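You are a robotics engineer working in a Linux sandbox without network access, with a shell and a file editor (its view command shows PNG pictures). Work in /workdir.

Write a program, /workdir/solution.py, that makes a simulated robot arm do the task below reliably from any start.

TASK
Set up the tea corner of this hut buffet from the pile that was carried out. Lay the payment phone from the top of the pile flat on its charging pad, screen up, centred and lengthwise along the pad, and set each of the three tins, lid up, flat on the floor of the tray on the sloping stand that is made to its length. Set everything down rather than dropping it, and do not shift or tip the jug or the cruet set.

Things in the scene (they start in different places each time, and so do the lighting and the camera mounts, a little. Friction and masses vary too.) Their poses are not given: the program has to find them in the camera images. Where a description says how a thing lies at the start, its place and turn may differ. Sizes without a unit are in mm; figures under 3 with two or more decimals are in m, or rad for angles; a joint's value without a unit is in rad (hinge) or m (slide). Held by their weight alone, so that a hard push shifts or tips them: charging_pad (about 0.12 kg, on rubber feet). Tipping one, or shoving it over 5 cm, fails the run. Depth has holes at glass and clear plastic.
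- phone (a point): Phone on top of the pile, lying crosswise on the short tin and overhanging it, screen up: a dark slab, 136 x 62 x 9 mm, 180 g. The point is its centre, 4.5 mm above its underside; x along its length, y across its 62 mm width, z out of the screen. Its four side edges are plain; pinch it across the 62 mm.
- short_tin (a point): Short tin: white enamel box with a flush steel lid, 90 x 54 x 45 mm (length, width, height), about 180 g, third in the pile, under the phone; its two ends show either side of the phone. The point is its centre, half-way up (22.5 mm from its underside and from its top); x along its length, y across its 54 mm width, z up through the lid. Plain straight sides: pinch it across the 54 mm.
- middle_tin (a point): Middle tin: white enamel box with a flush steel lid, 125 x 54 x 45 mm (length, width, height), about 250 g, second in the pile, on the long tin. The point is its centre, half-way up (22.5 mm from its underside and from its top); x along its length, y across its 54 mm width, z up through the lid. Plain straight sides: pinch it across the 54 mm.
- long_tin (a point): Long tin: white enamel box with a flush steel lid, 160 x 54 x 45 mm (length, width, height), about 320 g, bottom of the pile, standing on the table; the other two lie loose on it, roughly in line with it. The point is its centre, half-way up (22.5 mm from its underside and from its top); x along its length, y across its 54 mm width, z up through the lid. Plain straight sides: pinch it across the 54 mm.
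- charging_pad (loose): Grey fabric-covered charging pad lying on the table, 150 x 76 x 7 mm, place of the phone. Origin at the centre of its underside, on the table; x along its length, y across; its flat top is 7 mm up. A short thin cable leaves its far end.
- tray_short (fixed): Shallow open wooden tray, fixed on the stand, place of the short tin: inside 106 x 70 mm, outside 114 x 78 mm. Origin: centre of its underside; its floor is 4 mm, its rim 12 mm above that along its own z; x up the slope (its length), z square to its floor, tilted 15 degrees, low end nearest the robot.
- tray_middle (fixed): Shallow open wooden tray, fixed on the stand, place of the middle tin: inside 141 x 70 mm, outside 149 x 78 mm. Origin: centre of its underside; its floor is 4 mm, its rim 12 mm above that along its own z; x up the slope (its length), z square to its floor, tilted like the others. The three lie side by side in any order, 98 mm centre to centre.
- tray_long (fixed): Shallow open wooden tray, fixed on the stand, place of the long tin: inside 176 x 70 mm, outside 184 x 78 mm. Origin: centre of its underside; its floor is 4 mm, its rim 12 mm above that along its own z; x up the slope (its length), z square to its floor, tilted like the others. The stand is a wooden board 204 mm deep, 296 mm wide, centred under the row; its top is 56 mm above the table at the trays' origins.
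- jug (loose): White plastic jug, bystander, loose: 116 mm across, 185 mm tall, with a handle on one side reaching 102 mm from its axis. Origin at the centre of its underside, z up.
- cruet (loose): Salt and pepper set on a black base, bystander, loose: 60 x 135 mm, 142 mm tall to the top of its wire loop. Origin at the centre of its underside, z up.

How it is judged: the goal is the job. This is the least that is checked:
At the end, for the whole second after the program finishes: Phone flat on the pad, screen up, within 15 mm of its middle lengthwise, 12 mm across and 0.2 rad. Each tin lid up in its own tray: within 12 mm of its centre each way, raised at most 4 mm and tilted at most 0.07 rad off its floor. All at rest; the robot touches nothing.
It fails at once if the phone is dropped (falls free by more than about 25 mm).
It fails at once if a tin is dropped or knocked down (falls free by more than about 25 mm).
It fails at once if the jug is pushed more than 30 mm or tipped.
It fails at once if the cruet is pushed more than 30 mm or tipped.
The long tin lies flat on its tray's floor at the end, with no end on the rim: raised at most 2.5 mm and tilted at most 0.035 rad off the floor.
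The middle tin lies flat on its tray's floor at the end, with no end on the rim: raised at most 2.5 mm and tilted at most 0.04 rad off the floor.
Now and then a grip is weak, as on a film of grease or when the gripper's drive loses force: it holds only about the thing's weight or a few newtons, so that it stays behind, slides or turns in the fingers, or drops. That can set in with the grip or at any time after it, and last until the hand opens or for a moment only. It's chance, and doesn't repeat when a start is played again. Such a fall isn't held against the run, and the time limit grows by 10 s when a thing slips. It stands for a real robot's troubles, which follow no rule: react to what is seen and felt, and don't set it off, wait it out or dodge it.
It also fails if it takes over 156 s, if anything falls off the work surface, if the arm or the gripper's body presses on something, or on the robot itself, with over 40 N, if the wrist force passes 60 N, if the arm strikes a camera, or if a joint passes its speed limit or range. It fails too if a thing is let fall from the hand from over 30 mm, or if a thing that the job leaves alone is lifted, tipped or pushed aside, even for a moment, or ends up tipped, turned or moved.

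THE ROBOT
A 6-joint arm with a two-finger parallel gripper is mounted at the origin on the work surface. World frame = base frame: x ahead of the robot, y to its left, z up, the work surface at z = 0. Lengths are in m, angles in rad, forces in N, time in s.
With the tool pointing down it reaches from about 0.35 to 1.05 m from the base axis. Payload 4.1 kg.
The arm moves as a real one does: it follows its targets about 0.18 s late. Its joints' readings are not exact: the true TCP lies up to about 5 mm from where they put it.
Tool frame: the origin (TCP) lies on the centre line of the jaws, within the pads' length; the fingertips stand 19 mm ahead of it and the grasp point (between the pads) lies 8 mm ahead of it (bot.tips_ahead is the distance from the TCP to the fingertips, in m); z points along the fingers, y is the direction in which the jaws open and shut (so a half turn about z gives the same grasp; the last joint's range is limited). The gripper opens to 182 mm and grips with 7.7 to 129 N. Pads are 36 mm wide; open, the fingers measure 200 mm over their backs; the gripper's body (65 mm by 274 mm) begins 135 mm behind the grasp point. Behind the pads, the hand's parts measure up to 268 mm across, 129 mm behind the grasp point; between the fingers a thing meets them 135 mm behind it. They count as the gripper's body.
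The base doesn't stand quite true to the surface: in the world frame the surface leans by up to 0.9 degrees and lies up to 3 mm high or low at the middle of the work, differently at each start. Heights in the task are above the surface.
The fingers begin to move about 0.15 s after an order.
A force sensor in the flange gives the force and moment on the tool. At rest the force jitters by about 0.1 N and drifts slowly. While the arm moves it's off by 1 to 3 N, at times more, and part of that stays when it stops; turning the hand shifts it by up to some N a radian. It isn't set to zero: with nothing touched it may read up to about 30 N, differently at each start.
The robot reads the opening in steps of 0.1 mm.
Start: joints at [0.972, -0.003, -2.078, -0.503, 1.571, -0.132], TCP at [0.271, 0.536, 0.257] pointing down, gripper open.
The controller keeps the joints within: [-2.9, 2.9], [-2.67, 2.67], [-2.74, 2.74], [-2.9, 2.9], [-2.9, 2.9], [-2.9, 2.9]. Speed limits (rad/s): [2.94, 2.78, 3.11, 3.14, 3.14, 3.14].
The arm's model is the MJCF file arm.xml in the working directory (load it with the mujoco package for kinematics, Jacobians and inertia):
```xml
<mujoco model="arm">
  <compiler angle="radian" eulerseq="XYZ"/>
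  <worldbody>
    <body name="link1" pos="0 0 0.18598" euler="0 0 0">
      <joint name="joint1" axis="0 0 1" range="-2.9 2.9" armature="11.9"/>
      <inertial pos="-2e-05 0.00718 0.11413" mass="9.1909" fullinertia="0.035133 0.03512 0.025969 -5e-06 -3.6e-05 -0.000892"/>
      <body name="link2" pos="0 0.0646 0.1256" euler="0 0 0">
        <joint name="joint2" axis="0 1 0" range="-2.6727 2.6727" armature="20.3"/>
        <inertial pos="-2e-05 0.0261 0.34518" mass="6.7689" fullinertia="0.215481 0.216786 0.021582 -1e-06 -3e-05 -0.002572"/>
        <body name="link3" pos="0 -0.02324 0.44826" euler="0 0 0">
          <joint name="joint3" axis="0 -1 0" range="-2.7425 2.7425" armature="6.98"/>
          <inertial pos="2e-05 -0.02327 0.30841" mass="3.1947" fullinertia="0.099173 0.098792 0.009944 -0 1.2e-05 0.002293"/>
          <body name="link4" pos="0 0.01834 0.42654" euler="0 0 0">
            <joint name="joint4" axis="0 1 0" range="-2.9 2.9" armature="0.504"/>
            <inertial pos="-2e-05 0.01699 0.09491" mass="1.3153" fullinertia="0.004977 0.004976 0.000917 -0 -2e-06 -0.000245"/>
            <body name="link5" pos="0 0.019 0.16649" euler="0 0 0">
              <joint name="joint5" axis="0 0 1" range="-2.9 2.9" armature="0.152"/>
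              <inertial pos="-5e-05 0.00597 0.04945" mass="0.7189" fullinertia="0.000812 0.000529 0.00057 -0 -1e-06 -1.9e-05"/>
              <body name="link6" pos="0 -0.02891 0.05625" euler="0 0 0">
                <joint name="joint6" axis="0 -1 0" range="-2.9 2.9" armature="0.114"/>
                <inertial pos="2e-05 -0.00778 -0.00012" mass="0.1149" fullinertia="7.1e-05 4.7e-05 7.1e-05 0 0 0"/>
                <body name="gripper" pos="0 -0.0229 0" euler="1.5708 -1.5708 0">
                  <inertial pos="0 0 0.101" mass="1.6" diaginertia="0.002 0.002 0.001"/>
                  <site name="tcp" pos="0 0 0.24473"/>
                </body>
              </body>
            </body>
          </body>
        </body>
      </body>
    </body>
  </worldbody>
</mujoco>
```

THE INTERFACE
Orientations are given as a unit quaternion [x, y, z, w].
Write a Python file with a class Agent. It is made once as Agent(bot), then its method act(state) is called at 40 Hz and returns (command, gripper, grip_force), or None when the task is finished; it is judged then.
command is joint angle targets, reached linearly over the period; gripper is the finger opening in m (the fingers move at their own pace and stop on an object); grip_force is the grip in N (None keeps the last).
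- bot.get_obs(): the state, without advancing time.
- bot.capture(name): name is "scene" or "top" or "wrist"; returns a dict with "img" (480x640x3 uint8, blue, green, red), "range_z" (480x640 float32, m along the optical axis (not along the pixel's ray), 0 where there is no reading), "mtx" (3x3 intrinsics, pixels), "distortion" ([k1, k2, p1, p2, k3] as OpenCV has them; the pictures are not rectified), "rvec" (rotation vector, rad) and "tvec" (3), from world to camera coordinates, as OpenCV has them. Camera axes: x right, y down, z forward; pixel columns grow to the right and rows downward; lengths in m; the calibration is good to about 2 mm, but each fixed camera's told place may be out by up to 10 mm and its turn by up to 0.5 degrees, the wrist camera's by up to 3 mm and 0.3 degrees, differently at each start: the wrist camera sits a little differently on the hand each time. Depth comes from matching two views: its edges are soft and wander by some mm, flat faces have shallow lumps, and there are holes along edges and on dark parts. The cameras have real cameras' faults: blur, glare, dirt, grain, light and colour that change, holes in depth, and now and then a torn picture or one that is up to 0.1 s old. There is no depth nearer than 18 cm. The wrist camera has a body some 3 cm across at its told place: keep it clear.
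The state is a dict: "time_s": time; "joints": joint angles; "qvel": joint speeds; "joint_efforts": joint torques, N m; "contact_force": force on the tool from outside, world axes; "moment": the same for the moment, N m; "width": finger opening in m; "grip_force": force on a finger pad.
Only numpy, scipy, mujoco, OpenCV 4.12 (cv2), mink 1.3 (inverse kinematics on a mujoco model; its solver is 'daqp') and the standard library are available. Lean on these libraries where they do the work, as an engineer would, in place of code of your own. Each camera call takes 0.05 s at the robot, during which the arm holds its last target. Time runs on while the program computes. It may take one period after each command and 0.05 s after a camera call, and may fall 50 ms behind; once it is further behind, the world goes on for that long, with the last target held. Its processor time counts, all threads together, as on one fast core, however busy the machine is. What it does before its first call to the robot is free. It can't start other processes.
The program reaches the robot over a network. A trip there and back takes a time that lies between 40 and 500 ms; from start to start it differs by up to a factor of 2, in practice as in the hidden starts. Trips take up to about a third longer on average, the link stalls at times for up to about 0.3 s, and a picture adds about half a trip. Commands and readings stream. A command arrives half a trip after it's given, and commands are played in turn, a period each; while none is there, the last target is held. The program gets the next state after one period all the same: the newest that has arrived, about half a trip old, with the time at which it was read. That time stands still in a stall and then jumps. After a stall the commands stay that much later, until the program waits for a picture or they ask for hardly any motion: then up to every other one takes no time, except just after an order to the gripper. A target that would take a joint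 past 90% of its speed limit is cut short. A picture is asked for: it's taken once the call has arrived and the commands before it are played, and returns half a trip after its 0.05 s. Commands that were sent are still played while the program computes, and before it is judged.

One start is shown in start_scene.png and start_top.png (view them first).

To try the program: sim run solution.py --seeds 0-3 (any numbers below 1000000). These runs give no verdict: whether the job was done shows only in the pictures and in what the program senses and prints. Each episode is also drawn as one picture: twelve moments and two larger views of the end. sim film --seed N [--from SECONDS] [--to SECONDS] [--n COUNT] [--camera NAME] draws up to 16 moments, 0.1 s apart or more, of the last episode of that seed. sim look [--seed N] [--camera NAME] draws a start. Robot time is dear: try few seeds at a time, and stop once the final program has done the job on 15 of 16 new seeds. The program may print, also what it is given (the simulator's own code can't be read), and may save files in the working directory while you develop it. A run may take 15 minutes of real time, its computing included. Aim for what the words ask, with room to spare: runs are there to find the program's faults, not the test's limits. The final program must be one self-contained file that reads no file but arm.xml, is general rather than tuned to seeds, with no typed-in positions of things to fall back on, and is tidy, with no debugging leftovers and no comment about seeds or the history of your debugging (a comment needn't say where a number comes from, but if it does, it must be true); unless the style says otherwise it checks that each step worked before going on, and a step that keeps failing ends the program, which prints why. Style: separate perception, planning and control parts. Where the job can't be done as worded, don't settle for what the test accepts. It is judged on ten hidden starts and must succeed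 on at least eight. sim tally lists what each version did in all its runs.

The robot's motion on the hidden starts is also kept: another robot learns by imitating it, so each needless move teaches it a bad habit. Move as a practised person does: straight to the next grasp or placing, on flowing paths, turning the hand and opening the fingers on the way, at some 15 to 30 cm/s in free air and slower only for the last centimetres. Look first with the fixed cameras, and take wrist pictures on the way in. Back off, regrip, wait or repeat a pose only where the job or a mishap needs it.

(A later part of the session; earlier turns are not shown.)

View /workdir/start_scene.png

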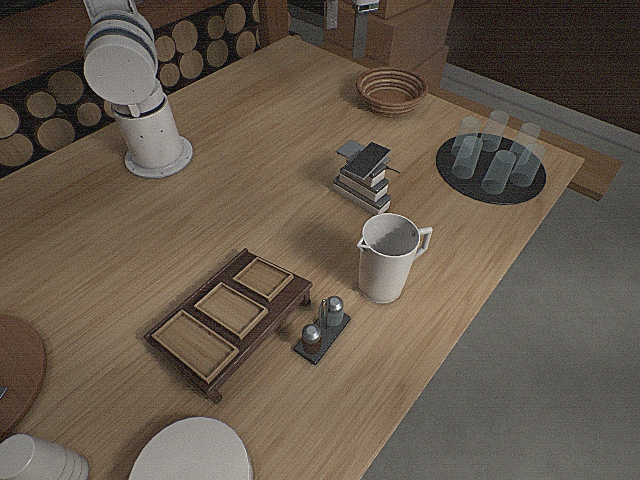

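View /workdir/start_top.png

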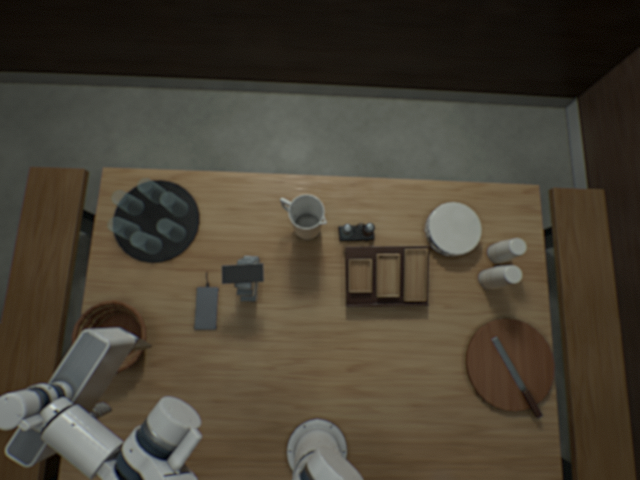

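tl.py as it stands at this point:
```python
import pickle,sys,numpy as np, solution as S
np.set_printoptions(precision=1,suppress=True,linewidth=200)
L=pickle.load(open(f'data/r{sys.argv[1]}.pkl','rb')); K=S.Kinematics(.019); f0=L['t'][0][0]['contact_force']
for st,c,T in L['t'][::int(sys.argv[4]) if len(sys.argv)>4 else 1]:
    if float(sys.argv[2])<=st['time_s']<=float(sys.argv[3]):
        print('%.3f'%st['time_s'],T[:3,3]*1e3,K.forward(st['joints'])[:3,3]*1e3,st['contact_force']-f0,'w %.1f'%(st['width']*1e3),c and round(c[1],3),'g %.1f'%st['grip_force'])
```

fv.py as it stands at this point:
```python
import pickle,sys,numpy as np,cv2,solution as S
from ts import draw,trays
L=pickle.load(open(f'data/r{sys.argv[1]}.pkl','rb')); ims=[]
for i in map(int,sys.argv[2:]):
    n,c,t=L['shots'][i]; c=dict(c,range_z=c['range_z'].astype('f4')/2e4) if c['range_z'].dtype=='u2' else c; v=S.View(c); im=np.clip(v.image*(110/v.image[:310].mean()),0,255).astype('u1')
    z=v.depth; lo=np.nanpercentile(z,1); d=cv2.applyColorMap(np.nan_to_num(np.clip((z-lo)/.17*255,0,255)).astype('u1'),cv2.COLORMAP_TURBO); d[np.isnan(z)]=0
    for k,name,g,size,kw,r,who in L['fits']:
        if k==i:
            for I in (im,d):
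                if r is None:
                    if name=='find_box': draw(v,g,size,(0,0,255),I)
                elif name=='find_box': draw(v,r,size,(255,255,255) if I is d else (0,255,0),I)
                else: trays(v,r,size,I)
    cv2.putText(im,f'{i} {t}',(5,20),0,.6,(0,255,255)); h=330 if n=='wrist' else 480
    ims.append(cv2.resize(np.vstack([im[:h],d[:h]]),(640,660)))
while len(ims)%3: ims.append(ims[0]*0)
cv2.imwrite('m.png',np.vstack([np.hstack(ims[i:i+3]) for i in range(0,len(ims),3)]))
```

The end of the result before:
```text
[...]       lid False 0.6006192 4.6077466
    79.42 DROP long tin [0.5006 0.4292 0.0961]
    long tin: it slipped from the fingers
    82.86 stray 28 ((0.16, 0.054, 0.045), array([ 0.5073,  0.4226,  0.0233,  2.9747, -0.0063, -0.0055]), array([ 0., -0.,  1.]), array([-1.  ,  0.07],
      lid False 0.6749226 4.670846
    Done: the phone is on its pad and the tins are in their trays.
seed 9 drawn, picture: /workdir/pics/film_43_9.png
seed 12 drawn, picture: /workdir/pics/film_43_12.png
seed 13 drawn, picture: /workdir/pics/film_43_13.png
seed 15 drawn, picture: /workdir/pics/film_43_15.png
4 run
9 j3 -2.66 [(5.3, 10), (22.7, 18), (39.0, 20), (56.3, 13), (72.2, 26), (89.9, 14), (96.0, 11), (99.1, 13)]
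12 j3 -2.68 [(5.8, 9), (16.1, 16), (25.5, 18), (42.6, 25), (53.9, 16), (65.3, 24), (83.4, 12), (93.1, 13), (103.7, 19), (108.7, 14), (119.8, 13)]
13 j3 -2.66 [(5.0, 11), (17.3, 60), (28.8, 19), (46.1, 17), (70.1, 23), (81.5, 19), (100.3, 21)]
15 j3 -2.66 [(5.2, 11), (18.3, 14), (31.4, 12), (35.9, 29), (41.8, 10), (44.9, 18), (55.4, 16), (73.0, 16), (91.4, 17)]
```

```bash
cd /workdir; python tl.py 13 16.4 17.7 2; python -c "
import cv2,numpy as np
cv2.imwrite('m.png',np.vstack([np.hstack([cv2.imread(f'pics/film_43_{s}.png')[675:] for s in p]) for p in ((9,12),(13,15))]))"
```

View /workdir/m.png

```text
16.425 [382.4 322.1   5.3] [381.7 321.8   7.3] [ 2.2 -4.3 -1.4] w 135.8 0.0 g 17.0
16.475 [382.4 322.1   5.3] [381.7 321.8   7.4] [ 1.9 -4.5 -1.6] w 135.8 0.0 g 17.0
16.525 [382.4 322.1   5.3] [381.9 322.    7.3] [ 2.3 -4.2 -1.3] w 135.8 0.0 g 17.0
16.575 [382.4 322.1   4.9] [381.9 321.9   6.9] [ 2.4 -4.6 -1.2] w 135.8 0.0 g 17.0
16.625 [382.4 322.1   4.6] [381.8 321.9   6.4] [ 2.2 -4.5 -1.8] w 135.8 0.0 g 17.0
16.675 [382.4 322.1   4.2] [381.7 321.8   5.9] [ 2.6 -4.1 -1.2] w 135.8 0.0 g 17.0
16.725 [382.4 322.1   3.9] [381.6 321.7   5.4] [ 2.8 -4.4 -1.8] w 135.8 0.0 g 17.0
16.775 [382.4 322.1   3.5] [381.5 321.7   5.1] [ 2.4 -4.3 -1.1] w 135.8 0.0 g 17.0
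16.825 [382.4 322.1   3.2] [381.5 321.7   4.9] [ 2.5 -4.1 -1.4] w 135.8 0.0 g 17.0
16.875 [382.4 322.1   2.8] [381.6 321.7   4.7] [ 2.7 -4.3 -1.5] w 135.8 0.0 g 17.0
16.925 [382.4 322.1   2.5] [381.6 321.8   4.4] [ 2.9 -4.2 -1. ] w 135.8 0.0 g 17.0
16.967 [382.4 322.1   2.2] [381.6 321.8   4.2] [ 2.5 -4.6 -1.2] w 135.8 0.0 g 17.0
17.025 [382.4 322.1   1.8] [381.6 321.8   3.8] [ 2.6 -4.  -1.4] w 135.8 0.0 g 17.0
17.075 [382.4 322.1   2.6] [381.7 321.8   3.5] [-1.2 -6.3 11.9] w 135.8 0.0 g 17.0
17.125 [382.4 322.1   4.5] [382.  321.9   3.4] [-1.5 -7.7 15.5] w 135.8 0.0 g 17.0
17.175 [382.4 322.1   4.5] [382.2 322.    3.3] [-2.1 -8.3 17.7] w 135.8 0.143 g 17.0
17.217 [382.4 322.1   4.5] [382.2 322.1   3.1] [ -6.8 -11.5  28.8] w 135.8 0.143 g 19.2
17.267 [382.4 322.1   4.5] [382.3 322.1   3. ] [-18.  -17.6  52.6] w 136.0 0.143 g 26.5
17.325 [382.4 322.1   4.5] [382.3 322.1   3. ] [-17.9 -17.8  54.4] w 136.0 0.143 g 27.9
17.375 [382.4 322.1   4.5] [382.3 322.1   3. ] [-17.9 -18.   54.3] w 136.0 0.143 g 27.9
17.417 [382.4 322.1   4.5] [382.3 322.1   3. ] [-14.5 -16.   41.3] w 136.0 0.143 g 25.4
17.475 [382.4 322.1   4.5] [382.6 322.3   3.3] [ 7.8 -1.1  7.7] w 138.6 0.143 g 3.3
17.525 [382.4 322.1   4.7] [382.6 322.4   3.3] [8.1 0.9 8.3] w 141.3 0.143 g 3.7
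17.575 [382.4 322.1   5.6] [382.6 322.3   3.3] [8.  0.3 8.8] w 142.4 0.143 g 4.3
17.617 [382.4 322.1   7.8] [382.6 322.3   3.3] [8.  0.2 8.5] w 142.7 0.143 g 4.1
17.675 [382.4 322.1  11.8] [382.6 322.4   3.3] [8.1 0.3 8.7] w 142.8 0.143 g 4.2
```

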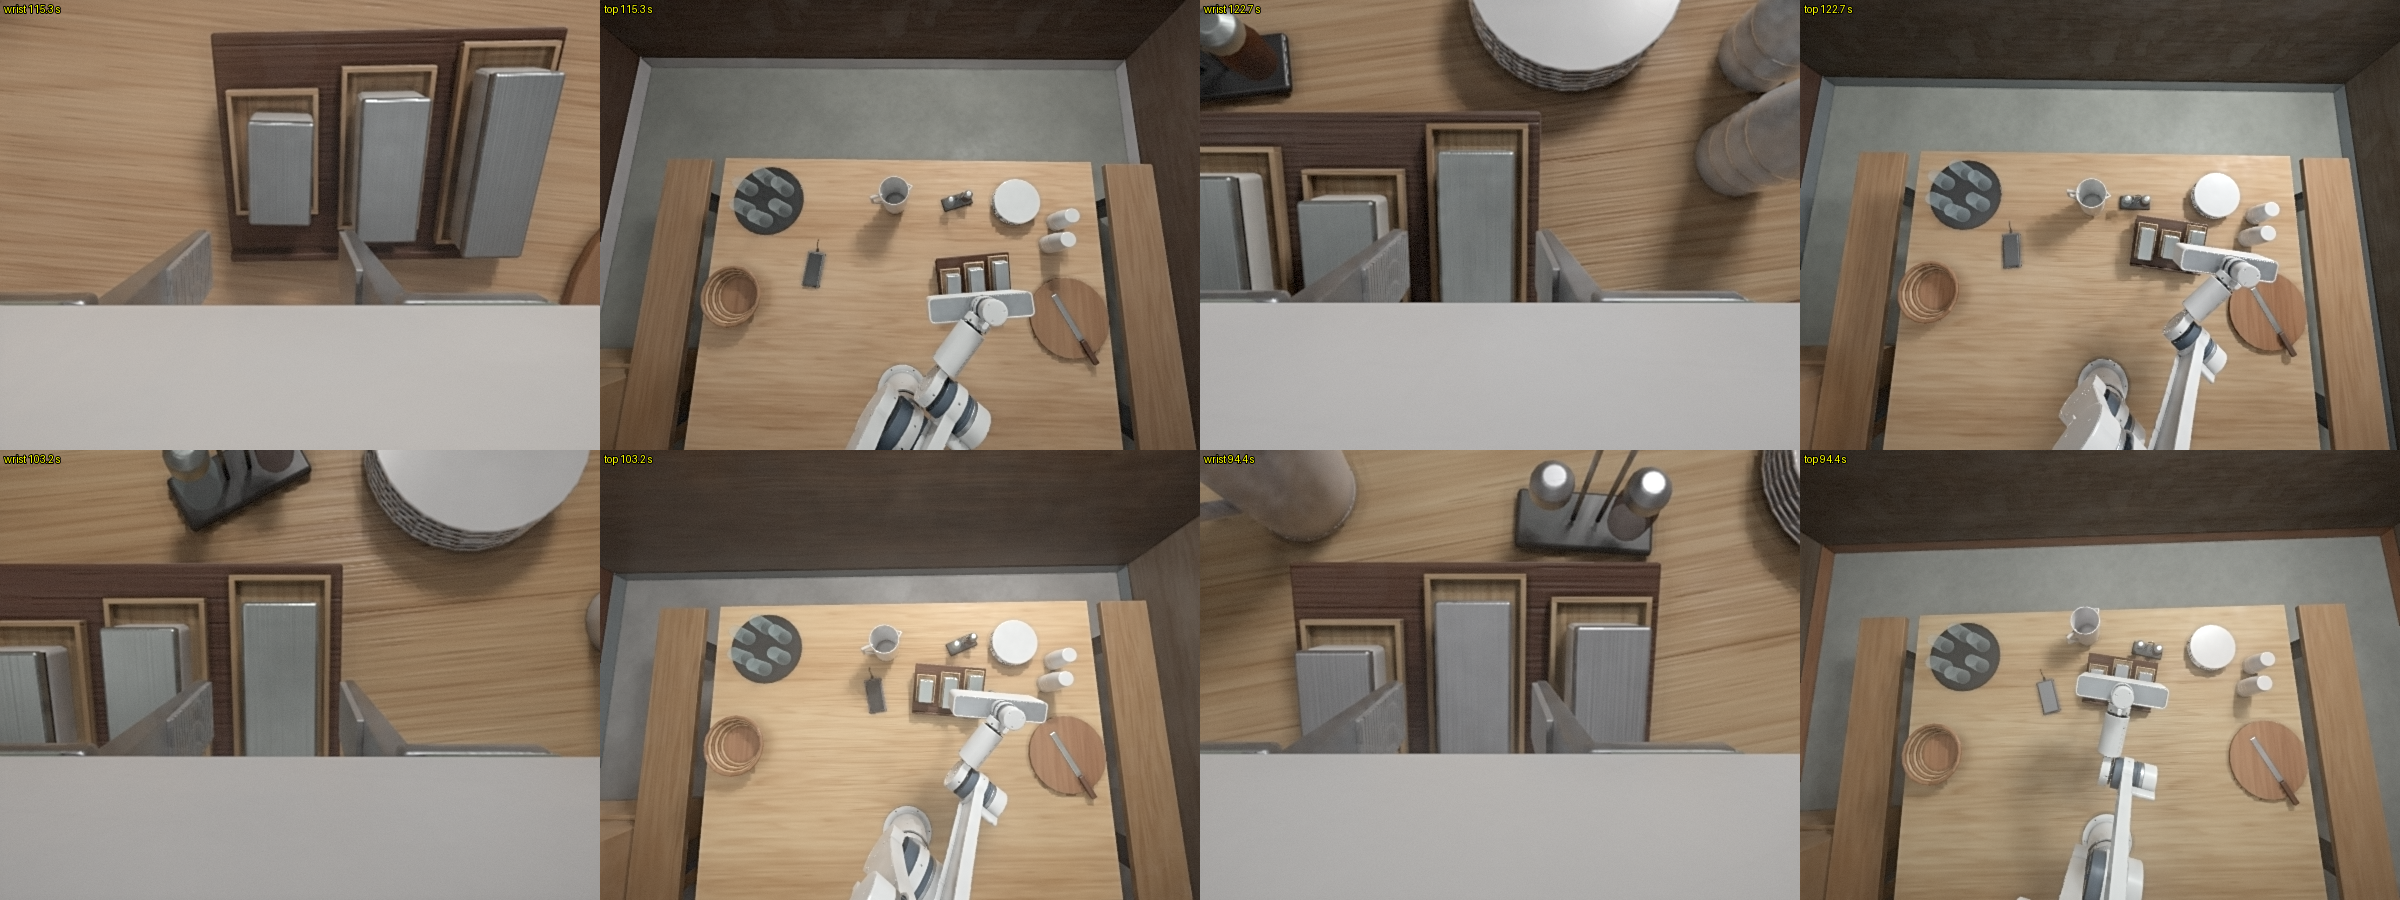

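```bash
cd /workdir; python fv.py 15 2 3 5 7 8 9
```

View /workdir/m.png

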